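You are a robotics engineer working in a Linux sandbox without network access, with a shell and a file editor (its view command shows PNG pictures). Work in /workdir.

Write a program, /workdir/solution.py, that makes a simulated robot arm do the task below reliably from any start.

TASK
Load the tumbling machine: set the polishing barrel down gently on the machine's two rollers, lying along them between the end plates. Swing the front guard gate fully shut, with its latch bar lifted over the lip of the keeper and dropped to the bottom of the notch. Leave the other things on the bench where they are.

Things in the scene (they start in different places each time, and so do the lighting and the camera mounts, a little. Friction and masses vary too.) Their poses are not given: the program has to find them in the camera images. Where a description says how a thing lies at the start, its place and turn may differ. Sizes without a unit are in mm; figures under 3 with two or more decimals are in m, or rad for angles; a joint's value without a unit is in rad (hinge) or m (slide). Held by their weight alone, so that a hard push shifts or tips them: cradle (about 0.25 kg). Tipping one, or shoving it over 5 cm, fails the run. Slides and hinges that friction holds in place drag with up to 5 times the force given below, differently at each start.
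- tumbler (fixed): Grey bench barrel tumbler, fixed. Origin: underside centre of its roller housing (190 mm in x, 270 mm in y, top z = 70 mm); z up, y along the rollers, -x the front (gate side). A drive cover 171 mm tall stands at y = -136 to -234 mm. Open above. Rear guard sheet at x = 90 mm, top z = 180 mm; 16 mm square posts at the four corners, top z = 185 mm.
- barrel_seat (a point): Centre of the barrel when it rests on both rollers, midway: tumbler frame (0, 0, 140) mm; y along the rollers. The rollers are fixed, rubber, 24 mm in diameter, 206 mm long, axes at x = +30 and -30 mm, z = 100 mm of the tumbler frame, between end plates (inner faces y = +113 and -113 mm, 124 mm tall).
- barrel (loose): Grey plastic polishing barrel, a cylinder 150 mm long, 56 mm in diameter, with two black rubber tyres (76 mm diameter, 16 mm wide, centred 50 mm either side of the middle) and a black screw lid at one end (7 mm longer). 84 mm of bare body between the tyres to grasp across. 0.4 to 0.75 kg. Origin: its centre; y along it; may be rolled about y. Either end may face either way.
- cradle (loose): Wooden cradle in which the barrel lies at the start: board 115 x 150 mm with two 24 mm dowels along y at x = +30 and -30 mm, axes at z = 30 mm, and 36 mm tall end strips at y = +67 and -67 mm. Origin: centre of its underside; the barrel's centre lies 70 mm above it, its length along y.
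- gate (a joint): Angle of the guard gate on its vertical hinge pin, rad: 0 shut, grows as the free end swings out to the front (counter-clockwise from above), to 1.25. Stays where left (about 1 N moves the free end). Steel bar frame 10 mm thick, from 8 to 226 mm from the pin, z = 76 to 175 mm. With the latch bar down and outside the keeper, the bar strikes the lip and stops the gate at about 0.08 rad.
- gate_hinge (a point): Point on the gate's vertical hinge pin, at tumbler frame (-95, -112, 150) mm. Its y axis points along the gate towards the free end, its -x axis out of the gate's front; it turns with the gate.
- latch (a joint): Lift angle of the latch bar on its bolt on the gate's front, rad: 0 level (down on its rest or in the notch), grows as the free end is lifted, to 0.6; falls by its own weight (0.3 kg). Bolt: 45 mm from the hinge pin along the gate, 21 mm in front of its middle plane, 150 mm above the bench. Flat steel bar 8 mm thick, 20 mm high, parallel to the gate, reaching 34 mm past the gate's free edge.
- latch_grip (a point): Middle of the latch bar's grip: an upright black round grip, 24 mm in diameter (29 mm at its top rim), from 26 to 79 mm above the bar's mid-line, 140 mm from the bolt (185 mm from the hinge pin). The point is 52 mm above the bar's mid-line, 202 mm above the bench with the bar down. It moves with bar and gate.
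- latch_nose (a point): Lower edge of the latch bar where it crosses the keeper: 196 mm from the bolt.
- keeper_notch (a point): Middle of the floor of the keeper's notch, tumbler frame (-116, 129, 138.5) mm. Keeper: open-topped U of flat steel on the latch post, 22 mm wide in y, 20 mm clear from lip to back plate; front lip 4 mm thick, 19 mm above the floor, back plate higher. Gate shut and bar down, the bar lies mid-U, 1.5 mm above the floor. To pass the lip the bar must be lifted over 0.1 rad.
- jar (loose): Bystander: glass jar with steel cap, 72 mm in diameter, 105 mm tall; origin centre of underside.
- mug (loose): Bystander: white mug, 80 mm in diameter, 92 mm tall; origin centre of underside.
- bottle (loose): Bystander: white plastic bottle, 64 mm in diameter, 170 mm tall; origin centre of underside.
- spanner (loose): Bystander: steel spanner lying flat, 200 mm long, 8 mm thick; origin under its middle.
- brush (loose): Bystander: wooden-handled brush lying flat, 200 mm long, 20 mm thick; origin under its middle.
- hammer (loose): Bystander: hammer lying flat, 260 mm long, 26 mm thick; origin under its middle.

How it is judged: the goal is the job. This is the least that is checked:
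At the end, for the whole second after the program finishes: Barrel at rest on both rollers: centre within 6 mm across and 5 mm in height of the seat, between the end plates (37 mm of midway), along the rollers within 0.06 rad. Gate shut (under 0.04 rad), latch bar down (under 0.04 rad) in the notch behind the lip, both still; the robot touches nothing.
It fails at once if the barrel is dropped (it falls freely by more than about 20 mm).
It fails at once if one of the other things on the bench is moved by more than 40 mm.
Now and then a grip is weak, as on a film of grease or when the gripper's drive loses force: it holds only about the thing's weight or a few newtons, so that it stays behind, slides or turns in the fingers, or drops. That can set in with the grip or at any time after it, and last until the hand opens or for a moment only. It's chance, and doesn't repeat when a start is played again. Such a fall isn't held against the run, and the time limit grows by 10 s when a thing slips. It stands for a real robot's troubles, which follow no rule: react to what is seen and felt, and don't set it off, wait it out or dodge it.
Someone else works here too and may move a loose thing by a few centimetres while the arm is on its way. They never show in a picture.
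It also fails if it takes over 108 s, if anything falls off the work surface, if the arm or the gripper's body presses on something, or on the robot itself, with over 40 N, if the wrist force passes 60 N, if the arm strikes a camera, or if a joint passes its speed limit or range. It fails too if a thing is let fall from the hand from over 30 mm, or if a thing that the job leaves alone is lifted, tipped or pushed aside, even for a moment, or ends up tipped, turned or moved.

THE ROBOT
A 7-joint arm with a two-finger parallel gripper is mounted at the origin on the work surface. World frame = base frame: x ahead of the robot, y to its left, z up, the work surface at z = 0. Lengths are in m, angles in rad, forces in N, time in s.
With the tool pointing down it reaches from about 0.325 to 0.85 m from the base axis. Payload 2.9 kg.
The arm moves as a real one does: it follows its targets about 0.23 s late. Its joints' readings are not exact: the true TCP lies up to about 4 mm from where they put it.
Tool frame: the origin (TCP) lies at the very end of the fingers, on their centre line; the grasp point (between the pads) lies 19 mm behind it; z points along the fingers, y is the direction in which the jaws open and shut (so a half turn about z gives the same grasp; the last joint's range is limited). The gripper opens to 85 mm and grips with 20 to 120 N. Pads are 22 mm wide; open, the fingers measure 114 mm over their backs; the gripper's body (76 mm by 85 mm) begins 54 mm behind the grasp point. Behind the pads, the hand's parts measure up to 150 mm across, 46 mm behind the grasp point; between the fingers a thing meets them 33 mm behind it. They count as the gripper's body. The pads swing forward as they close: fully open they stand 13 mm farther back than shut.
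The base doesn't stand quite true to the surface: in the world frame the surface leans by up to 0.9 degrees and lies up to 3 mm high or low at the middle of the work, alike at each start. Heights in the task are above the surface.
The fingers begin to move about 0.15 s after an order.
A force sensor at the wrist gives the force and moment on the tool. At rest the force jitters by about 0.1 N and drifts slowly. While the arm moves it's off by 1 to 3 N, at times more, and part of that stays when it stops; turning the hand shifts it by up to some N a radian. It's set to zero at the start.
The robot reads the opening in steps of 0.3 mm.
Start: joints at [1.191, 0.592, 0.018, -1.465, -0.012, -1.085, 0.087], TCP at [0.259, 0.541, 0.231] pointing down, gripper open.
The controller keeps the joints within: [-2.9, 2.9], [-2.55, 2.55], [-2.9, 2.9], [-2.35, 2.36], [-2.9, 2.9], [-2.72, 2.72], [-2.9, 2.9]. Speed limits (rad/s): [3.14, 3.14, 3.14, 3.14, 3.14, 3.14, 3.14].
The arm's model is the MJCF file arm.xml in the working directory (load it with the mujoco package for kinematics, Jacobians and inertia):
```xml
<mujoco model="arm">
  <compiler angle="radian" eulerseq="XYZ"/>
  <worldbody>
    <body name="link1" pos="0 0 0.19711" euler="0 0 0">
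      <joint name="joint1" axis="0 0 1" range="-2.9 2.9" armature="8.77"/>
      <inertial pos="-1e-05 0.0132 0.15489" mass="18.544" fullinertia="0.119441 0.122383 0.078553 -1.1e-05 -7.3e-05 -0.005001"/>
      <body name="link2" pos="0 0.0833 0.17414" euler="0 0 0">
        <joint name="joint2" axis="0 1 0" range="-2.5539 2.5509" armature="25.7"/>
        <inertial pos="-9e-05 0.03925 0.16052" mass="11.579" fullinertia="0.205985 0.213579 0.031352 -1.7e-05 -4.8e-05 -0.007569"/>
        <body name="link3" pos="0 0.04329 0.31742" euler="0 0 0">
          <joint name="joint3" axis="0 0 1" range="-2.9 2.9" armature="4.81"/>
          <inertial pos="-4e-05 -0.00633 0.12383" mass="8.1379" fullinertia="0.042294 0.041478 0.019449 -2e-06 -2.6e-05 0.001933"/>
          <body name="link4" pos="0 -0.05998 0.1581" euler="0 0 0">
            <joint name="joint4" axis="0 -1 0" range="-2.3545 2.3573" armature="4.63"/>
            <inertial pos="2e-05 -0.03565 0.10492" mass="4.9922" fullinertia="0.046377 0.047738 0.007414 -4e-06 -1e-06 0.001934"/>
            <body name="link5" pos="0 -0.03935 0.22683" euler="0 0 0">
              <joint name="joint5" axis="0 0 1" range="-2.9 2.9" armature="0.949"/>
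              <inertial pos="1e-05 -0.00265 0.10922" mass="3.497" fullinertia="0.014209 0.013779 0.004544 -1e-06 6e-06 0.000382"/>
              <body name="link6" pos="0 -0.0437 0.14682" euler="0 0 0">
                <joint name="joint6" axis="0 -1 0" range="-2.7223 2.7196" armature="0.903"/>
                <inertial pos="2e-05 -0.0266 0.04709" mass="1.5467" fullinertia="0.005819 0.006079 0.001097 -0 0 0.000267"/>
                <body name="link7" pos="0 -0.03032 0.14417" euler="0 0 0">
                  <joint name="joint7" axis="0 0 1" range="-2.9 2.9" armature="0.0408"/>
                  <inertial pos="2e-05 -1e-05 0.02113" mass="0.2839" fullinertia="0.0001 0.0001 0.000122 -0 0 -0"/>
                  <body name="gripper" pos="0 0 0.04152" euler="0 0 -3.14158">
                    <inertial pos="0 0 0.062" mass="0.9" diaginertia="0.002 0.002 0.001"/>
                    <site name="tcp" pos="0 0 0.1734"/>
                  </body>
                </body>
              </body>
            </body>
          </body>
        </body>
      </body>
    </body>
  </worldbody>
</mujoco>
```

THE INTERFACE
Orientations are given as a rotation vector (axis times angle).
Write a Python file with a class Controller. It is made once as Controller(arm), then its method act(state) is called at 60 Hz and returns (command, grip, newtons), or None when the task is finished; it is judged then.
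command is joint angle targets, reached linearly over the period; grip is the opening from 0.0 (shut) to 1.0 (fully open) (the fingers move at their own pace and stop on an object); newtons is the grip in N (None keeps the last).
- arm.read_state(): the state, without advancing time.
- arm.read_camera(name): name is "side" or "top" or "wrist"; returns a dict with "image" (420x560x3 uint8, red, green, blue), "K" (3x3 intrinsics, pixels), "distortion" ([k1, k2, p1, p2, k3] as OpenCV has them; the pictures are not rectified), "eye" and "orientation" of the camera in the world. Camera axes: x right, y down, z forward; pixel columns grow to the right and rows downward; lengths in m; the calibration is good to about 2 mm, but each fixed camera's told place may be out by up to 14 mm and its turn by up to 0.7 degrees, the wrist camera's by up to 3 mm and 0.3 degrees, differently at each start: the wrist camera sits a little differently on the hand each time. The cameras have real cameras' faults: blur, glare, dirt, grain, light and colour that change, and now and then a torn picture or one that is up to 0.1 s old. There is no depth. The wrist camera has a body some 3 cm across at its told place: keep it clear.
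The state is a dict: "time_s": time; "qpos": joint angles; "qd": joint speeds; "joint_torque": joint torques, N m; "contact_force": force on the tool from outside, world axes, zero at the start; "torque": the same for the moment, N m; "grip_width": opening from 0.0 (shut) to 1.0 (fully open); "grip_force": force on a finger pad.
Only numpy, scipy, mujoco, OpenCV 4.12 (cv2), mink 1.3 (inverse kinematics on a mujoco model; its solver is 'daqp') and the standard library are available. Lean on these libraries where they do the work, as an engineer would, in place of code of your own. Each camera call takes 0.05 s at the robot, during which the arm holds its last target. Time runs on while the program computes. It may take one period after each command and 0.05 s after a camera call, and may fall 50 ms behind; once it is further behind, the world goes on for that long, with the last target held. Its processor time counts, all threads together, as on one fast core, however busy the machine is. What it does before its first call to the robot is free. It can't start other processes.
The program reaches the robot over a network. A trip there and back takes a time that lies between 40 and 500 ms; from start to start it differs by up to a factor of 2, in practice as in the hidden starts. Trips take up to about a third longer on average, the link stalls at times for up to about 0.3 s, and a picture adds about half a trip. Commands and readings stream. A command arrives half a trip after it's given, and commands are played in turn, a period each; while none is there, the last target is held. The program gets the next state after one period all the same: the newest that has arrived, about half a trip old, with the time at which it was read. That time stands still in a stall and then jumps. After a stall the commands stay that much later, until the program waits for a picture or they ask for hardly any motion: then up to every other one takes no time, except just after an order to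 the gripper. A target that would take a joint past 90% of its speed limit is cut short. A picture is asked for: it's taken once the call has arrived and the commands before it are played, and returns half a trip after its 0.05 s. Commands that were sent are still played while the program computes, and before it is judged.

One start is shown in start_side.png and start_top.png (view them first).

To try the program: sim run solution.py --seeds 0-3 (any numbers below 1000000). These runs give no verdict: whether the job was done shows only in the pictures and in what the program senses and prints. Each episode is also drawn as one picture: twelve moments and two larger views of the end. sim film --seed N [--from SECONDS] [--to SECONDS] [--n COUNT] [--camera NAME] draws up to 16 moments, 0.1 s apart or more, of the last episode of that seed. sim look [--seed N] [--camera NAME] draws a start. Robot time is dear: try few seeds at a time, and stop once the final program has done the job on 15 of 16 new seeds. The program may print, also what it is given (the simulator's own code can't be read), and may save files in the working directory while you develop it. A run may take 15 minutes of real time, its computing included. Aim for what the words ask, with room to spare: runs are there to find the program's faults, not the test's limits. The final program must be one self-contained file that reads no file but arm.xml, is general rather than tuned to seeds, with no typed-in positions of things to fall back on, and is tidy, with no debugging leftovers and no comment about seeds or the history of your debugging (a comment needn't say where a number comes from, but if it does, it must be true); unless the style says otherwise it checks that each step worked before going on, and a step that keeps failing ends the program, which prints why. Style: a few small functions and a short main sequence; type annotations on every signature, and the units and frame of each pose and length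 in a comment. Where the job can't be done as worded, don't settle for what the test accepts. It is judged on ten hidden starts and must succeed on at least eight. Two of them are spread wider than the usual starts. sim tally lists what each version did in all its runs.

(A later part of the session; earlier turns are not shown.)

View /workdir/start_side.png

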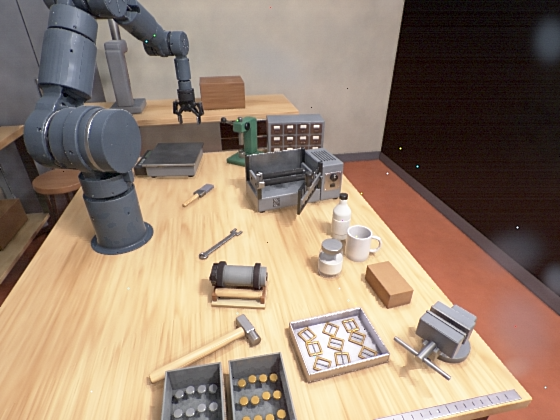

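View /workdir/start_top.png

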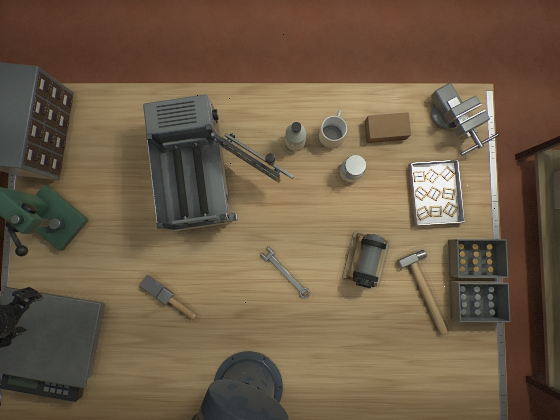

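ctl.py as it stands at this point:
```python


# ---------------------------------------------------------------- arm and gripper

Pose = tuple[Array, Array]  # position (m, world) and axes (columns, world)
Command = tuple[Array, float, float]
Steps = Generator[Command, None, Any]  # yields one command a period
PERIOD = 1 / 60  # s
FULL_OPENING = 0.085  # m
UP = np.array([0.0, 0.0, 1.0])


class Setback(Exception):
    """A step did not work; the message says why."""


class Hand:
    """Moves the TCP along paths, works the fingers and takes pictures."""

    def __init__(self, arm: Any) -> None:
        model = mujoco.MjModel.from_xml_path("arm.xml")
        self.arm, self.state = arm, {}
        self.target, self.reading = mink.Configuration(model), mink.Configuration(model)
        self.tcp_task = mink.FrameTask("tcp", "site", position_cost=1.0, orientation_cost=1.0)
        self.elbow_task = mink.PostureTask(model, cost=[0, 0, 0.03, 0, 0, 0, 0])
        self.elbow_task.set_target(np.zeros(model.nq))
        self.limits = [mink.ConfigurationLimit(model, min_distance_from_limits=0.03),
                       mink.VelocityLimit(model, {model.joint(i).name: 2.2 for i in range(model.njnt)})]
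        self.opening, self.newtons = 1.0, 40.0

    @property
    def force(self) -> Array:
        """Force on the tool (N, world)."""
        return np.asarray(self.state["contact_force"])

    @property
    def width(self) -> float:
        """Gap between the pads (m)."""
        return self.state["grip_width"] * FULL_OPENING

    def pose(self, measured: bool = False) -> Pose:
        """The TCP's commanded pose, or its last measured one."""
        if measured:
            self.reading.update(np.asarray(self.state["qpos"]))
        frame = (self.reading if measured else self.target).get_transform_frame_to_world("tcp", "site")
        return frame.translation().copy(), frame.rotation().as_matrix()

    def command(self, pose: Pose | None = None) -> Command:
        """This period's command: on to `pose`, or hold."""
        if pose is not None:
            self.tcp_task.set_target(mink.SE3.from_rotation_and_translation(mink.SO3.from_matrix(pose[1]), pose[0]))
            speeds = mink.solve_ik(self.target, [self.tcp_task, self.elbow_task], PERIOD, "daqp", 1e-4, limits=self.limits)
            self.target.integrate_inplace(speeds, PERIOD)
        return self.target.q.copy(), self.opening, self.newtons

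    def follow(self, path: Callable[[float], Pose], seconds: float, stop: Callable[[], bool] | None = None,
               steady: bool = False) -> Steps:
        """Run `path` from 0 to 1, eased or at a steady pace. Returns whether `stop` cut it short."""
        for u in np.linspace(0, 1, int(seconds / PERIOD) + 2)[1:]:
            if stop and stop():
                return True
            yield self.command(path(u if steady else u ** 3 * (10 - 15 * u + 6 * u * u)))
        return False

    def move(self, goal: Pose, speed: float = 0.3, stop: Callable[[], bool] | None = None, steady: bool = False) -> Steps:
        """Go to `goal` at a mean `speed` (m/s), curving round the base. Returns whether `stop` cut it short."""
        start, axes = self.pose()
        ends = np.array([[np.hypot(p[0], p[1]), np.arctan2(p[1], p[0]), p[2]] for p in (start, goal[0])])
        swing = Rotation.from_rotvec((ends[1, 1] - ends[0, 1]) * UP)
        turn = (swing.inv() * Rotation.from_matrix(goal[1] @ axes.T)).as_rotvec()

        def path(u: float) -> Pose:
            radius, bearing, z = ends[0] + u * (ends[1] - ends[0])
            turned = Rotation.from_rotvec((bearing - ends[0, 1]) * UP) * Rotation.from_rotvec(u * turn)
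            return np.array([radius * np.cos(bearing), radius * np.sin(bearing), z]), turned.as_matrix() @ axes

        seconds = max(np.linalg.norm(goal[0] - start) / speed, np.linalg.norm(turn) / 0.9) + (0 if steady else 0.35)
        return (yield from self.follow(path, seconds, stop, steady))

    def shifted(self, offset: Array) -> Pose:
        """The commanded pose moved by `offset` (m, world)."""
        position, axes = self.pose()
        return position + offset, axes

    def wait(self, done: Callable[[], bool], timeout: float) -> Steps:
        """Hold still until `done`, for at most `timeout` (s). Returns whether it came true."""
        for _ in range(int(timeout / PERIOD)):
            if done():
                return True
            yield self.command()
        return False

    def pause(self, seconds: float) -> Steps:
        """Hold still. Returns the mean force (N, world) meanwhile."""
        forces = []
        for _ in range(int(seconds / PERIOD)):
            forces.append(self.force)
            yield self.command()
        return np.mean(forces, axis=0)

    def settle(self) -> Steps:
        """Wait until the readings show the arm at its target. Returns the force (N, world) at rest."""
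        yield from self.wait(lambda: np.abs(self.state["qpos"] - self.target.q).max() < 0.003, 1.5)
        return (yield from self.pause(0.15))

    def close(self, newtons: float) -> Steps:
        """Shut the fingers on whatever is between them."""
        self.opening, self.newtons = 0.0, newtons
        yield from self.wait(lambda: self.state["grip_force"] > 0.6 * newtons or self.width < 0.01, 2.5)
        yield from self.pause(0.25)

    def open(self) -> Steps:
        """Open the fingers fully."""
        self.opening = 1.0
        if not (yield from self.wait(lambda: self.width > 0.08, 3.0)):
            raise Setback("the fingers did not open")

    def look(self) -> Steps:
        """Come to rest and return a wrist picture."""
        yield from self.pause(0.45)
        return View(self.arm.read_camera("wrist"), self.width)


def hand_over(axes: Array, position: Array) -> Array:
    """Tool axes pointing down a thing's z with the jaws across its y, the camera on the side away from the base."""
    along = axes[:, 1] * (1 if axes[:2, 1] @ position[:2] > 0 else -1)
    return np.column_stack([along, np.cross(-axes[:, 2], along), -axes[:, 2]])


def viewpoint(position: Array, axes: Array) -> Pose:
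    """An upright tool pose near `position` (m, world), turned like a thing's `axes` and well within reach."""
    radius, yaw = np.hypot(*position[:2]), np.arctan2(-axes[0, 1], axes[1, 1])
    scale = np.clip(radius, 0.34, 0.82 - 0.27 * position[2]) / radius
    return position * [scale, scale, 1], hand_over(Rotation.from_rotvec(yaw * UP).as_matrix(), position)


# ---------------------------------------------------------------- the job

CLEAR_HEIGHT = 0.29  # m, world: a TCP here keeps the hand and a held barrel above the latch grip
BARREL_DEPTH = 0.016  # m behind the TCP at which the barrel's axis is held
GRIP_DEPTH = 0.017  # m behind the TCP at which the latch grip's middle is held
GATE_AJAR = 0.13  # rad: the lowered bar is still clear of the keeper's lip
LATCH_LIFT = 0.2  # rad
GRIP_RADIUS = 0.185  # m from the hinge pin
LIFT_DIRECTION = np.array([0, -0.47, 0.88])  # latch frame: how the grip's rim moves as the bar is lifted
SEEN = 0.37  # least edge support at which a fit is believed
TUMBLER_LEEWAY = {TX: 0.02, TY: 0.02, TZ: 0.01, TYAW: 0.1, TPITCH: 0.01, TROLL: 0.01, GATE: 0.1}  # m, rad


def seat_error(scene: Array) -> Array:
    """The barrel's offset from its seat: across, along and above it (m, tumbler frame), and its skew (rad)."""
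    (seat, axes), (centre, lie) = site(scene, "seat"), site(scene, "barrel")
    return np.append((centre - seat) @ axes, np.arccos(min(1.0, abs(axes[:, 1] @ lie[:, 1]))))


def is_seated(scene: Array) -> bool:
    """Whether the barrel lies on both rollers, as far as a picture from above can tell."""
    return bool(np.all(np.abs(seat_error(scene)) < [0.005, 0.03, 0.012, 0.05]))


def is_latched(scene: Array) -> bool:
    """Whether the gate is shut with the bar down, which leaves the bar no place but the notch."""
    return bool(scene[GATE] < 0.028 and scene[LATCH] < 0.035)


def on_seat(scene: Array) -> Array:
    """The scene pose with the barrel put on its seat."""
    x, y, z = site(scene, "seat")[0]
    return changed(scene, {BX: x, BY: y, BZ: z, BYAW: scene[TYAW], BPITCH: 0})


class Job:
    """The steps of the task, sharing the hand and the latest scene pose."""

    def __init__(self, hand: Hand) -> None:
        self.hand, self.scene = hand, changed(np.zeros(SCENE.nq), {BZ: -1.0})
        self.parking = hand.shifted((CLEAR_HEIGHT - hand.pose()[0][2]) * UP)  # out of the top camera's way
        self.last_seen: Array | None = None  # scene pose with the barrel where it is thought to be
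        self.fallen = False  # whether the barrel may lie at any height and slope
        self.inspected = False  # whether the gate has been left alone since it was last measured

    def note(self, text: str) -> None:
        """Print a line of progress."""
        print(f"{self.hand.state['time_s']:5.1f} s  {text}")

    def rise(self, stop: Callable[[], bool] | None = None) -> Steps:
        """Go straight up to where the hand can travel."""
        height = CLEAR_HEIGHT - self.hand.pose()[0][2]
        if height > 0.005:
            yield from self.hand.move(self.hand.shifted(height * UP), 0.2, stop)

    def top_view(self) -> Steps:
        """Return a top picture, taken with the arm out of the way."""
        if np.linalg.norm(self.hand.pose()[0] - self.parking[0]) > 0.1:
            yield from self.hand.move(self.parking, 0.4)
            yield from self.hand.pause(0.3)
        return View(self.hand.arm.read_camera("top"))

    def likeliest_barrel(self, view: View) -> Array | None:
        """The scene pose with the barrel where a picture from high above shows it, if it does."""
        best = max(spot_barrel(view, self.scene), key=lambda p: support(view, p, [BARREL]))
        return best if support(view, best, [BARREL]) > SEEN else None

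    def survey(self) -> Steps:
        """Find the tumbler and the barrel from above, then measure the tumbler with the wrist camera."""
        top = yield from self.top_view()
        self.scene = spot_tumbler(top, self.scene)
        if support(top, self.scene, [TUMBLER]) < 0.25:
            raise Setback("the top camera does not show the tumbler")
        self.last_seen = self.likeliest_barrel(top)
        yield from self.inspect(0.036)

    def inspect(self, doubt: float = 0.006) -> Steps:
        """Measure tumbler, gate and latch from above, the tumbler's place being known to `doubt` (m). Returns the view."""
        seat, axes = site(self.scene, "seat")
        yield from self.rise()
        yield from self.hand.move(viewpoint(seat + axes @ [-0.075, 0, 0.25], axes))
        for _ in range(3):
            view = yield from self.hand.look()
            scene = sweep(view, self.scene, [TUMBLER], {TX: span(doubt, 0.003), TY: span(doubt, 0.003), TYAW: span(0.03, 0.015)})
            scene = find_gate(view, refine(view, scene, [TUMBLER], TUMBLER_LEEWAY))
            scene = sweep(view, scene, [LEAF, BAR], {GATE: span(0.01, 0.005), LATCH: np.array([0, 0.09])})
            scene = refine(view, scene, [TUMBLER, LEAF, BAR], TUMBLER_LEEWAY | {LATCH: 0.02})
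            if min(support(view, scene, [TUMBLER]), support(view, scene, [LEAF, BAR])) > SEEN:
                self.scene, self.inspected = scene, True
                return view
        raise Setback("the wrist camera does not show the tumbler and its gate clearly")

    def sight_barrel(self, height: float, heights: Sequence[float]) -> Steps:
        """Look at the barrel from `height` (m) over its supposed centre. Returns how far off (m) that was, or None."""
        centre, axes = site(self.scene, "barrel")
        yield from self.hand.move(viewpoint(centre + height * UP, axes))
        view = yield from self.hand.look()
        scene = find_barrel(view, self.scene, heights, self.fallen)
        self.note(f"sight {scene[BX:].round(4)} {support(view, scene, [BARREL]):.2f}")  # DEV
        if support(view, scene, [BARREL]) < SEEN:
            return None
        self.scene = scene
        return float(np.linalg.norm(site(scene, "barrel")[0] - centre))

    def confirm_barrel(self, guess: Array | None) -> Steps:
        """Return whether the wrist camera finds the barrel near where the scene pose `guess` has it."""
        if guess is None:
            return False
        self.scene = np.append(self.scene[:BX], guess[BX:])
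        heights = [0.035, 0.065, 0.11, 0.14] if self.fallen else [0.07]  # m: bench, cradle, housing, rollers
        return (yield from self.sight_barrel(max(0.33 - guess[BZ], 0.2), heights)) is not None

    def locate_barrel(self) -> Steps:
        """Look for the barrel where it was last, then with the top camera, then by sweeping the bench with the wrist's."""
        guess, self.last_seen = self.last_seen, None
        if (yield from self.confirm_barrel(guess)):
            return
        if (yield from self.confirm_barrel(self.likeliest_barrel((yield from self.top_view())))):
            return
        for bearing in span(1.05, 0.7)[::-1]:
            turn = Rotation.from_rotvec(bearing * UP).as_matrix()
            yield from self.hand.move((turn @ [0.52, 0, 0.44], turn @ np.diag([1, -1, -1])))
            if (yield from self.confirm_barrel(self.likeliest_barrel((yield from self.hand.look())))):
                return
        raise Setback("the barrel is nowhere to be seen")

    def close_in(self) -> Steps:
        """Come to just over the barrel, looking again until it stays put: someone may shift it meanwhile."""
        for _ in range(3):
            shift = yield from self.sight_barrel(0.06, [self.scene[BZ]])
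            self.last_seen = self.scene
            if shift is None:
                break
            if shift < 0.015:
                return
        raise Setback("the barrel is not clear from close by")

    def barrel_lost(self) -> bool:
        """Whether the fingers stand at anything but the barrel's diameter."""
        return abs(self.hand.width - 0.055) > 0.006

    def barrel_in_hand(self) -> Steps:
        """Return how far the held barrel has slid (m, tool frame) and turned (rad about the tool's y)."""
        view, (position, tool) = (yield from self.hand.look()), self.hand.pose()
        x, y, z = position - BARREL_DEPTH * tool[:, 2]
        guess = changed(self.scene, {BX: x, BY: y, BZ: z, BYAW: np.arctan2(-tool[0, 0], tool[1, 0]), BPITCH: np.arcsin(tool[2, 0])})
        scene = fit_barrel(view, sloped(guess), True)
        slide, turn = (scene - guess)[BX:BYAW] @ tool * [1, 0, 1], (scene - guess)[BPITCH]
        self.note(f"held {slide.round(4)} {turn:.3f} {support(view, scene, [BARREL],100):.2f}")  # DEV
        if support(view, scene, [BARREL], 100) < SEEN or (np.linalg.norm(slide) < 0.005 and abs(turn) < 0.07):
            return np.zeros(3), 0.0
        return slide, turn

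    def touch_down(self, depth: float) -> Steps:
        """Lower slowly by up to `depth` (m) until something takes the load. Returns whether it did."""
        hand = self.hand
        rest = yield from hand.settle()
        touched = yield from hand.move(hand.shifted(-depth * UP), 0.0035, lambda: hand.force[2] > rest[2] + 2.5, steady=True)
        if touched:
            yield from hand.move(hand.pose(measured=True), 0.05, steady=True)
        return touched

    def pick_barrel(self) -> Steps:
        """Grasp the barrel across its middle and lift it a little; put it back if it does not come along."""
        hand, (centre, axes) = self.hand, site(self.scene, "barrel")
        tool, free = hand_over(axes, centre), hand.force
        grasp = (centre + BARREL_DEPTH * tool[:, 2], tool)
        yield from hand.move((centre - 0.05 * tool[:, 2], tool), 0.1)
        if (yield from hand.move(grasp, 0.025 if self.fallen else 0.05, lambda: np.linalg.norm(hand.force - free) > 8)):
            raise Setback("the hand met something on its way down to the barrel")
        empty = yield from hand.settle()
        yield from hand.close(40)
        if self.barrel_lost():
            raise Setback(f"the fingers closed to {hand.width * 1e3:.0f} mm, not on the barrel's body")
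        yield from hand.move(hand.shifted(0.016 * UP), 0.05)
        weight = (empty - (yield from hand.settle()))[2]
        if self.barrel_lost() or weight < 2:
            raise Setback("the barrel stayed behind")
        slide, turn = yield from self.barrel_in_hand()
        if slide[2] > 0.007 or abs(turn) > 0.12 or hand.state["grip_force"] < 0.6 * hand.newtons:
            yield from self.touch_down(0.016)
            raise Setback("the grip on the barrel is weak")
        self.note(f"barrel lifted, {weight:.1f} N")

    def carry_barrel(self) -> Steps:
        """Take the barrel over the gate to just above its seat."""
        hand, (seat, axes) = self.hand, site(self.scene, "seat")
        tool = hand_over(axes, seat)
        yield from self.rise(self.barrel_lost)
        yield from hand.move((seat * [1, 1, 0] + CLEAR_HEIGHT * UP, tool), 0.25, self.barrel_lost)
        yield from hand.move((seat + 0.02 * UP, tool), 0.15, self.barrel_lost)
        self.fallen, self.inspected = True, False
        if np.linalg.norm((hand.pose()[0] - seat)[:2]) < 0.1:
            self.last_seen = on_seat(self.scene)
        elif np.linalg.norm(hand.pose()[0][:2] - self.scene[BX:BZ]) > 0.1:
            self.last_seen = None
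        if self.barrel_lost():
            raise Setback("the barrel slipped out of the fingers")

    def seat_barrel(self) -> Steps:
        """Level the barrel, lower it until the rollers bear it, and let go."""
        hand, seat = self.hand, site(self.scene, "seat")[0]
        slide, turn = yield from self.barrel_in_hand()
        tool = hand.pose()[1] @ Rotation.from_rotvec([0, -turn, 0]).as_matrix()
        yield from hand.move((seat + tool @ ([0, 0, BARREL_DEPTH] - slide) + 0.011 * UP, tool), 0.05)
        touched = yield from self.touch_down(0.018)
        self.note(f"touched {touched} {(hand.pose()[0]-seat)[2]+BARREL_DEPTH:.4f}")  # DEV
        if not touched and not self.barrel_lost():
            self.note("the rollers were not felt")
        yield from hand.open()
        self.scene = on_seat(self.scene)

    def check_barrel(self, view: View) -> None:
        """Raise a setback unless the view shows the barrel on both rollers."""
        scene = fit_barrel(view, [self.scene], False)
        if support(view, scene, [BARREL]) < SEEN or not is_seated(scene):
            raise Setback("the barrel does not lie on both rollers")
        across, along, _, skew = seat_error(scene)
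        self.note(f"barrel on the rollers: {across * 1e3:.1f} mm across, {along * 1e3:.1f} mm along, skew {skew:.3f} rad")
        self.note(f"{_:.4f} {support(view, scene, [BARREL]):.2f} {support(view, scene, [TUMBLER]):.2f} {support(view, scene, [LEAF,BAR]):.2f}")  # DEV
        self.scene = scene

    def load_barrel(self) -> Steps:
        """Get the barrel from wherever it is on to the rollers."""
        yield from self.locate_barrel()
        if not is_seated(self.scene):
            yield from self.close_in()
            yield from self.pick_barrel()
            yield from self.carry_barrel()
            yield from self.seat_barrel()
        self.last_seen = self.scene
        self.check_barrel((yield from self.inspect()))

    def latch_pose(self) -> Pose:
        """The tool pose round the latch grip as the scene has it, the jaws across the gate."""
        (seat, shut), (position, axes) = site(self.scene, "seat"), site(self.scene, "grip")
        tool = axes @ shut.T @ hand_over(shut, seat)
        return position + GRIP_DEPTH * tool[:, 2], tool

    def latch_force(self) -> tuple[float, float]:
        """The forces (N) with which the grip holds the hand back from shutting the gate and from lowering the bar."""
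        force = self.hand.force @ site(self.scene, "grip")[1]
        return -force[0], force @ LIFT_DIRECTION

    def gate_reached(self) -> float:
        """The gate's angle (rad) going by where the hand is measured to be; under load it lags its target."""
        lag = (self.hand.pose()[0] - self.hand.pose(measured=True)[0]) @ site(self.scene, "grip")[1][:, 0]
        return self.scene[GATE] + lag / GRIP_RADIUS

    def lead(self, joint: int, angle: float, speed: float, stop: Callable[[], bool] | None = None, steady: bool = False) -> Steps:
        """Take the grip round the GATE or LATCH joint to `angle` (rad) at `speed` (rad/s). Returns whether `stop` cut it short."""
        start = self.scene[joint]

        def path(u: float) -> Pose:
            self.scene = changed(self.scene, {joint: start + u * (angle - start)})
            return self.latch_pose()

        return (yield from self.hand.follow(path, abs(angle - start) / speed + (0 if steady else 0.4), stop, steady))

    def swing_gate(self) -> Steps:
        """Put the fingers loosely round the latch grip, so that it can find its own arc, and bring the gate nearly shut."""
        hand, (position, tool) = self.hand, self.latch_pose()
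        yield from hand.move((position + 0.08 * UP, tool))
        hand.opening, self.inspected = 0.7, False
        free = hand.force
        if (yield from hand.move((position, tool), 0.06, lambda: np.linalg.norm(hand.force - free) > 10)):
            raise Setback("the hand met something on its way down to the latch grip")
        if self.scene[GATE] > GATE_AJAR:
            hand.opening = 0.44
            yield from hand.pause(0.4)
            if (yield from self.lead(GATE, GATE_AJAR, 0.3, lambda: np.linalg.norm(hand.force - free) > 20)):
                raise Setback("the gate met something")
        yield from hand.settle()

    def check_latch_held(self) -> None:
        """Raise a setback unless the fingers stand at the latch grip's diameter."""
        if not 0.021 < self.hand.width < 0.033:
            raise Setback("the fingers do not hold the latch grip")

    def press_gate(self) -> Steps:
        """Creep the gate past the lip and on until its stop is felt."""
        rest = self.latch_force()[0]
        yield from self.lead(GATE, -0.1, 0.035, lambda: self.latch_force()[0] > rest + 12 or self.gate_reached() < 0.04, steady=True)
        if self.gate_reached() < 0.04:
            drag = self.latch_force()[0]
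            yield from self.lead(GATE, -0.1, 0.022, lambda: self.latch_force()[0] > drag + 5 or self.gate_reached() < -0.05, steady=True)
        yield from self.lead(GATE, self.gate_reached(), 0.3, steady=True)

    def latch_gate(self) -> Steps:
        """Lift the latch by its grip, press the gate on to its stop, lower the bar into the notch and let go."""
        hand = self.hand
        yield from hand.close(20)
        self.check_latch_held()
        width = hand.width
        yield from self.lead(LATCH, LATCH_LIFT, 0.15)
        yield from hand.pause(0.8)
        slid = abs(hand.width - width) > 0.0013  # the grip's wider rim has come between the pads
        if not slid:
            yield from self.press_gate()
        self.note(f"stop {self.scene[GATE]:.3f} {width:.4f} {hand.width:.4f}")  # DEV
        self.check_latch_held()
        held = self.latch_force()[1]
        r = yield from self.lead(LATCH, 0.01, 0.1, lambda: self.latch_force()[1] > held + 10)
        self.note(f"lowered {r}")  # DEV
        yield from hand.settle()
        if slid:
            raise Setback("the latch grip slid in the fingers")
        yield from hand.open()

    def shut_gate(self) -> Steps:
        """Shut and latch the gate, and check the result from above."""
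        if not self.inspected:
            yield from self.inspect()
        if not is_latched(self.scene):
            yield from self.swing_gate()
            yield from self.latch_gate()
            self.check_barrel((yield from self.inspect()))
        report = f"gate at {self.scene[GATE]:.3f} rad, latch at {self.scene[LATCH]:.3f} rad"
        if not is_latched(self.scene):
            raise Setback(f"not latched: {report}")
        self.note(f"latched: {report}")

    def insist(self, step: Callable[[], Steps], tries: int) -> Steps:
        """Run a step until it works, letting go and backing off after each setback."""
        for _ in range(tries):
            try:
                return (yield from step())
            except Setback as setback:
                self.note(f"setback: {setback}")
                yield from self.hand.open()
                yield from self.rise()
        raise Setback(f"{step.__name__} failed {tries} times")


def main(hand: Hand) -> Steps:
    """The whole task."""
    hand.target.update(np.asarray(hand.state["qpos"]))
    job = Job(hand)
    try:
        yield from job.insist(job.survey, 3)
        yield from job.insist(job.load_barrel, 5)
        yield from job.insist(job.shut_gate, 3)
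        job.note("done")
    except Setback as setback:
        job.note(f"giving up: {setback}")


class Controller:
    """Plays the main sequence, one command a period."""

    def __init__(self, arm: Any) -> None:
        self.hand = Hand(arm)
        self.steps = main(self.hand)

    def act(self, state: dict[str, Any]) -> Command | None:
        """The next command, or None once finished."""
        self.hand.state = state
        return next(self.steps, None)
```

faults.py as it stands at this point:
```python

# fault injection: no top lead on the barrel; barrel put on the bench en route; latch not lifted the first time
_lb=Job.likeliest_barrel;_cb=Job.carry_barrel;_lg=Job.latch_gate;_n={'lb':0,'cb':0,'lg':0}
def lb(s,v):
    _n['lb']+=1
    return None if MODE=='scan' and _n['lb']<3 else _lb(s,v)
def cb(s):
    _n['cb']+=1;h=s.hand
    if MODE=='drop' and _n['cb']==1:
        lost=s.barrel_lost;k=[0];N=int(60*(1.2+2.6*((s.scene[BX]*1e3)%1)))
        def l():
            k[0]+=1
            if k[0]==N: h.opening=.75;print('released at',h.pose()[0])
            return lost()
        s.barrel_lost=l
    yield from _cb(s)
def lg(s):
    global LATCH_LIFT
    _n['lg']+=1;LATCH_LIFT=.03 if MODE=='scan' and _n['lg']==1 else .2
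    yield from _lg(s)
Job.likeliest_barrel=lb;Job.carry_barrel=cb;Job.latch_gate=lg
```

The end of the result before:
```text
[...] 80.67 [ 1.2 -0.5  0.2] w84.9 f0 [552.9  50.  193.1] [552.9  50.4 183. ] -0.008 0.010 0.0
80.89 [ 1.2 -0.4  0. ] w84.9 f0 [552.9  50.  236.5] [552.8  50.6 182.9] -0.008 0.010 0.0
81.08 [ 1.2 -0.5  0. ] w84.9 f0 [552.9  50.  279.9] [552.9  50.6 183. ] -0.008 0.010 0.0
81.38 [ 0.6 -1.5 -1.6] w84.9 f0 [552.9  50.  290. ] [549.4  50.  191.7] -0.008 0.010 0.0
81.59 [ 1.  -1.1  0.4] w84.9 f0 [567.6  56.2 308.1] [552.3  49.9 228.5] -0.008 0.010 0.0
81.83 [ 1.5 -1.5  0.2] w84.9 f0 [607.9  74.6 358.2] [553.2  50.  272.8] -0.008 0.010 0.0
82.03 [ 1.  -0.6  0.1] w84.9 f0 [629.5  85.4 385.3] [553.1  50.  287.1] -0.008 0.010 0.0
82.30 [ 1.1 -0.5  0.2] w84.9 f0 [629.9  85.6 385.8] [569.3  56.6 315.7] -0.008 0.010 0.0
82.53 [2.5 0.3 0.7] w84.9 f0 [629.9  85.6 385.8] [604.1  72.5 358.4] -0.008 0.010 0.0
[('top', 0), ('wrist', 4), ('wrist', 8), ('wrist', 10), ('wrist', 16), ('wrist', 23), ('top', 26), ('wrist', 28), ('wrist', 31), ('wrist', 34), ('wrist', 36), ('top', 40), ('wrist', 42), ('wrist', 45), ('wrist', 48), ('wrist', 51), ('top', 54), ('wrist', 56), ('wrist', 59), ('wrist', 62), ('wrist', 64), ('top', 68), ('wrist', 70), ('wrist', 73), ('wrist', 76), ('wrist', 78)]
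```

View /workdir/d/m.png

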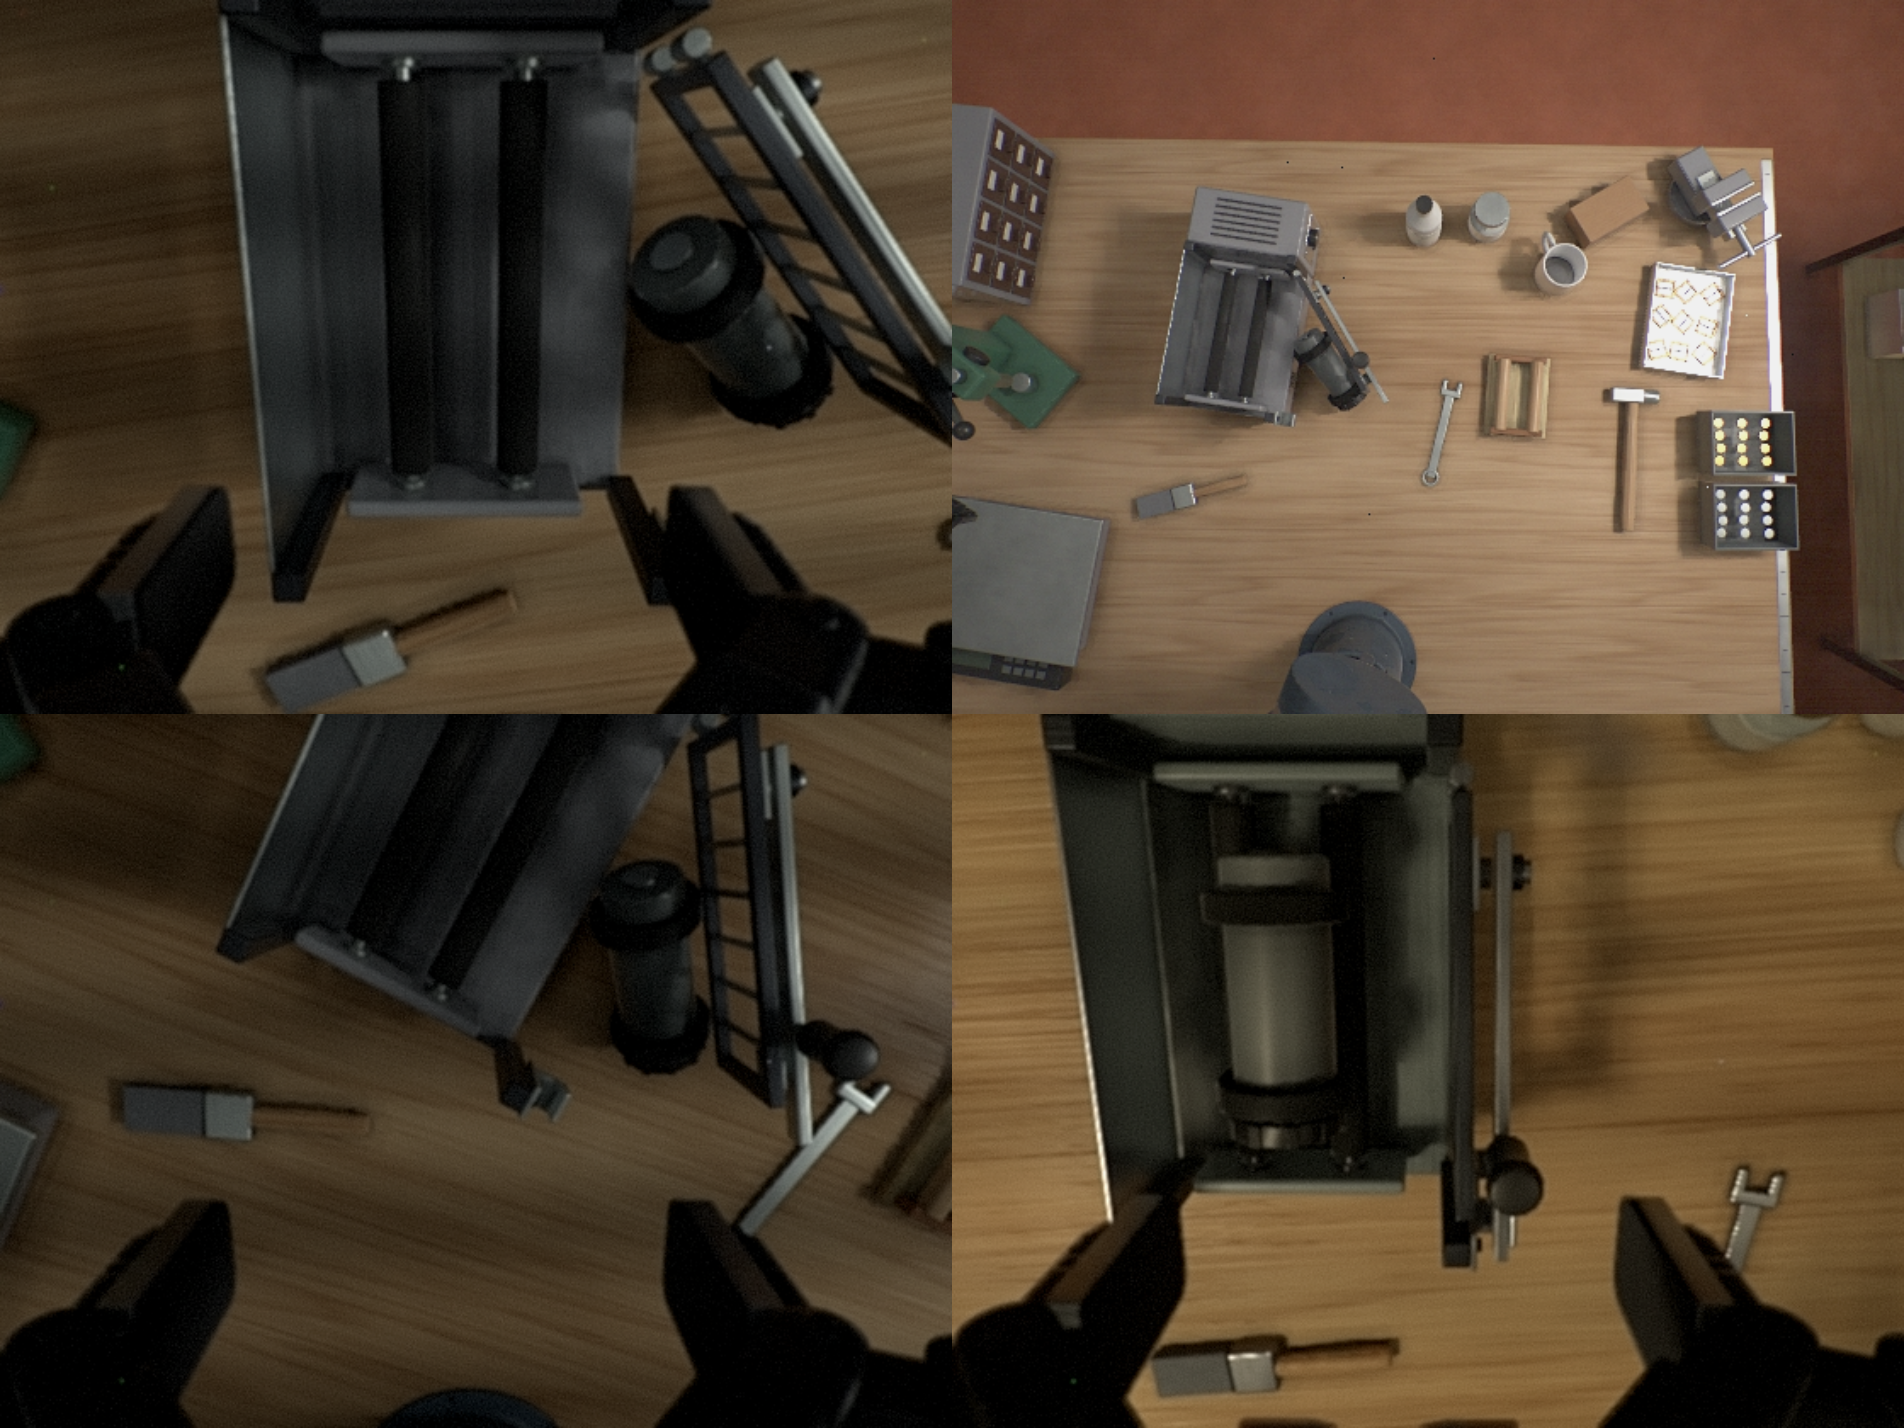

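```bash
cd /workdir; python - <<'E'
s=open('ctl.py').read()
s=s.replace("yield from self.lead(GATE, self.gate_reached(), 0.3, steady=True)","yield from self.lead(GATE, (self.scene[GATE] + self.gate_reached()) / 2, 0.3, steady=True)  # ease the pressure")
s=s.replace("self.lead(LATCH, 0.01, 0.1,","self.lead(LATCH, LATCH_LET_GO, 0.1,")
s=s.replace("LATCH_LIFT = 0.2  # rad\n","LATCH_LIFT = 0.2  # rad\nLATCH_LET_GO = 0.035  # rad: deep in the notch; the bar falls the last millimetres by its own weight\n")
open('ctl.py','w').write(s)
E
sed -i 's/N=int(60\*(1.2+2.6\*((s.scene\[BX\]\*1e3)%1)))/N=int(60*TREL)/' faults.py
i=0; for t in 0.7 2.3 2.7 4.6; do i=$((i+1)); (cat vis.py ctl.py suffix.py faults.py; echo "MODE='drop';TREL=$t") > f$i.py; sim run f$i.py --seeds $((19+i)) > d/f$i.out & done; wait; cat d/f[1-4].out
```

```text
seed 20: stopped at 31.16 s: the force at the wrist passed 60 N (31.16 s, 1.21 s of it while the program computed)
  peaks (forces smoothed over 0.04 s; joint_speed as a share of its limit): {'wrist_N': 61.94, 'joint_speed': 0.36}
  printed:
    d/r_46584.pkl
      7.9 s  sight [ 0.5382 -0.4615  0.0673  0.9538  0.    ] 0.55
      9.9 s  sight [ 0.5389 -0.4614  0.0673  0.9557  0.    ] 0.52
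     16.4 s  held [-0.0015  0.      0.0008] -0.020 0.50
     16.4 s  barrel lifted, 6.7 N
    released at [ 0.53884987 -0.46134628  0.16448311]
     18.3 s  setback: the barrel slipped out of the fingers
     19.9 s  sight [ 5.481e-01 -4.546e-01  6.350e-02  9.472e-01 -6.000e-04] 0.32
     28.7 s  sight [ 0.6547 -0.34    0.0301  0.6483  0.0427] 0.63
seed 20 drawn, picture: /workdir/pics/film_25_20.png
1 run
seed 21: ran (81.34 s, 2.37 s of it while the program computed)
  peaks (forces smoothed over 0.04 s; joint_speed as a share of its limit): {'wrist_N': 18.71, 'joint_speed': 0.35}
  printed:
    d/r_46466.pkl
      8.0 s  sight [ 0.4859 -0.239   0.0677 -1.3303 -0.    ] 0.56
     10.2 s  sight [ 0.4863 -0.2366  0.0691 -1.3274 -0.    ] 0.53
     17.3 s  held [-0.0008  0.      0.0009] -0.024 0.49
     17.3 s  barrel lifted, 6.2 N
    released at [ 0.55923485 -0.13862338  0.2899975 ]
     21.2 s  setback: the barrel slipped out of the fingers
     23.1 s  sight [ 0.5655  0.2116  0.1325 -0.0738 -0.0283] 0.28
     29.9 s  sight [ 0.3905 -0.1206  0.0322 -1.3679 -0.0575] 0.56
     32.6 s  sight [ 0.3896 -0.1183  0.0347 -1.3667 -0.0622] 0.55
     41.2 s  held [ 0.0014  0.     -0.005 ] 0.019 0.44
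     41.2 s  barrel lifted, 6.4 N
     47.3 s  held [ 0.0021  0.     -0.0067] 0.028 0.41
     51.9 s  touched True 0.0022
     55.1 s  barrel on the rollers: 0.4 mm across, -3.2 mm along, skew 0.008 rad
     55.1 s  0.0012 0.53 0.56 0.64
     71.9 s  stop -0.030 0.0247 0.0247
     74.0 s  lowered False
     78.9 s  barrel on the rollers: 0.4 mm across, -3.1 mm along, skew 0.008 rad
     78.9 s  0.0008 0.53 0.55 0.62
     78.9 s  latched: gate at -0.000 rad, latch at 0.001 rad
     78.9 s  done
seed 21 drawn, picture: /workdir/pics/film_23_21.png
1 run
seed 22: stopped at 30.12 s: the force at the wrist passed 60 N (30.12 s, 2.53 s of it while the program computed)
  peaks (forces smoothed over 0.04 s; joint_speed as a share of its limit): {'wrist_N': 64.81, 'joint_speed': 0.3}
  printed:
    d/r_43200.pkl
      8.6 s  sight [ 0.5247 -0.3084  0.0633 -1.2661 -0.    ] 0.56
     10.6 s  sight [ 0.5251 -0.3064  0.0663 -1.2654 -0.    ] 0.53
     16.7 s  held [-0.0008  0.      0.0005] -0.021 0.51
     16.7 s  barrel lifted, 6.1 N
    released at [ 0.60865697 -0.04993645  0.28999992]
     20.5 s  setback: the barrel slipped out of the fingers
     22.2 s  sight [0.5212 0.1774 0.112  0.0663 0.2383] 0.32
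     28.1 s  sight [ 0.5356 -0.01    0.0263 -1.1063 -0.0561] 0.53
seed 22 drawn, picture: /workdir/pics/film_24_22.png
1 run
seed 23: stopped at 22.72 s: the force at the wrist passed 60 N (22.72 s, 0.99 s of it while the program computed)
  peaks (forces smoothed over 0.04 s; joint_speed as a share of its limit): {'wrist_N': 60.68, 'joint_speed': 0.24}
  printed:
    d/r_45442.pkl
      7.3 s  sight [ 0.6286 -0.3177  0.0666  1.4951  0.    ] 0.66
      9.3 s  sight [ 0.6297 -0.3162  0.0687  1.495   0.    ] 0.61
     15.4 s  held [-0.0001  0.      0.0009] -0.025 0.55
     15.4 s  barrel lifted, 4.4 N
    released at [0.57052699 0.17607279 0.19281299]
     21.4 s  held [0.0023 0.     0.0076] -0.120 0.27
seed 23 drawn, picture: /workdir/pics/film_22_23.png
1 run
```

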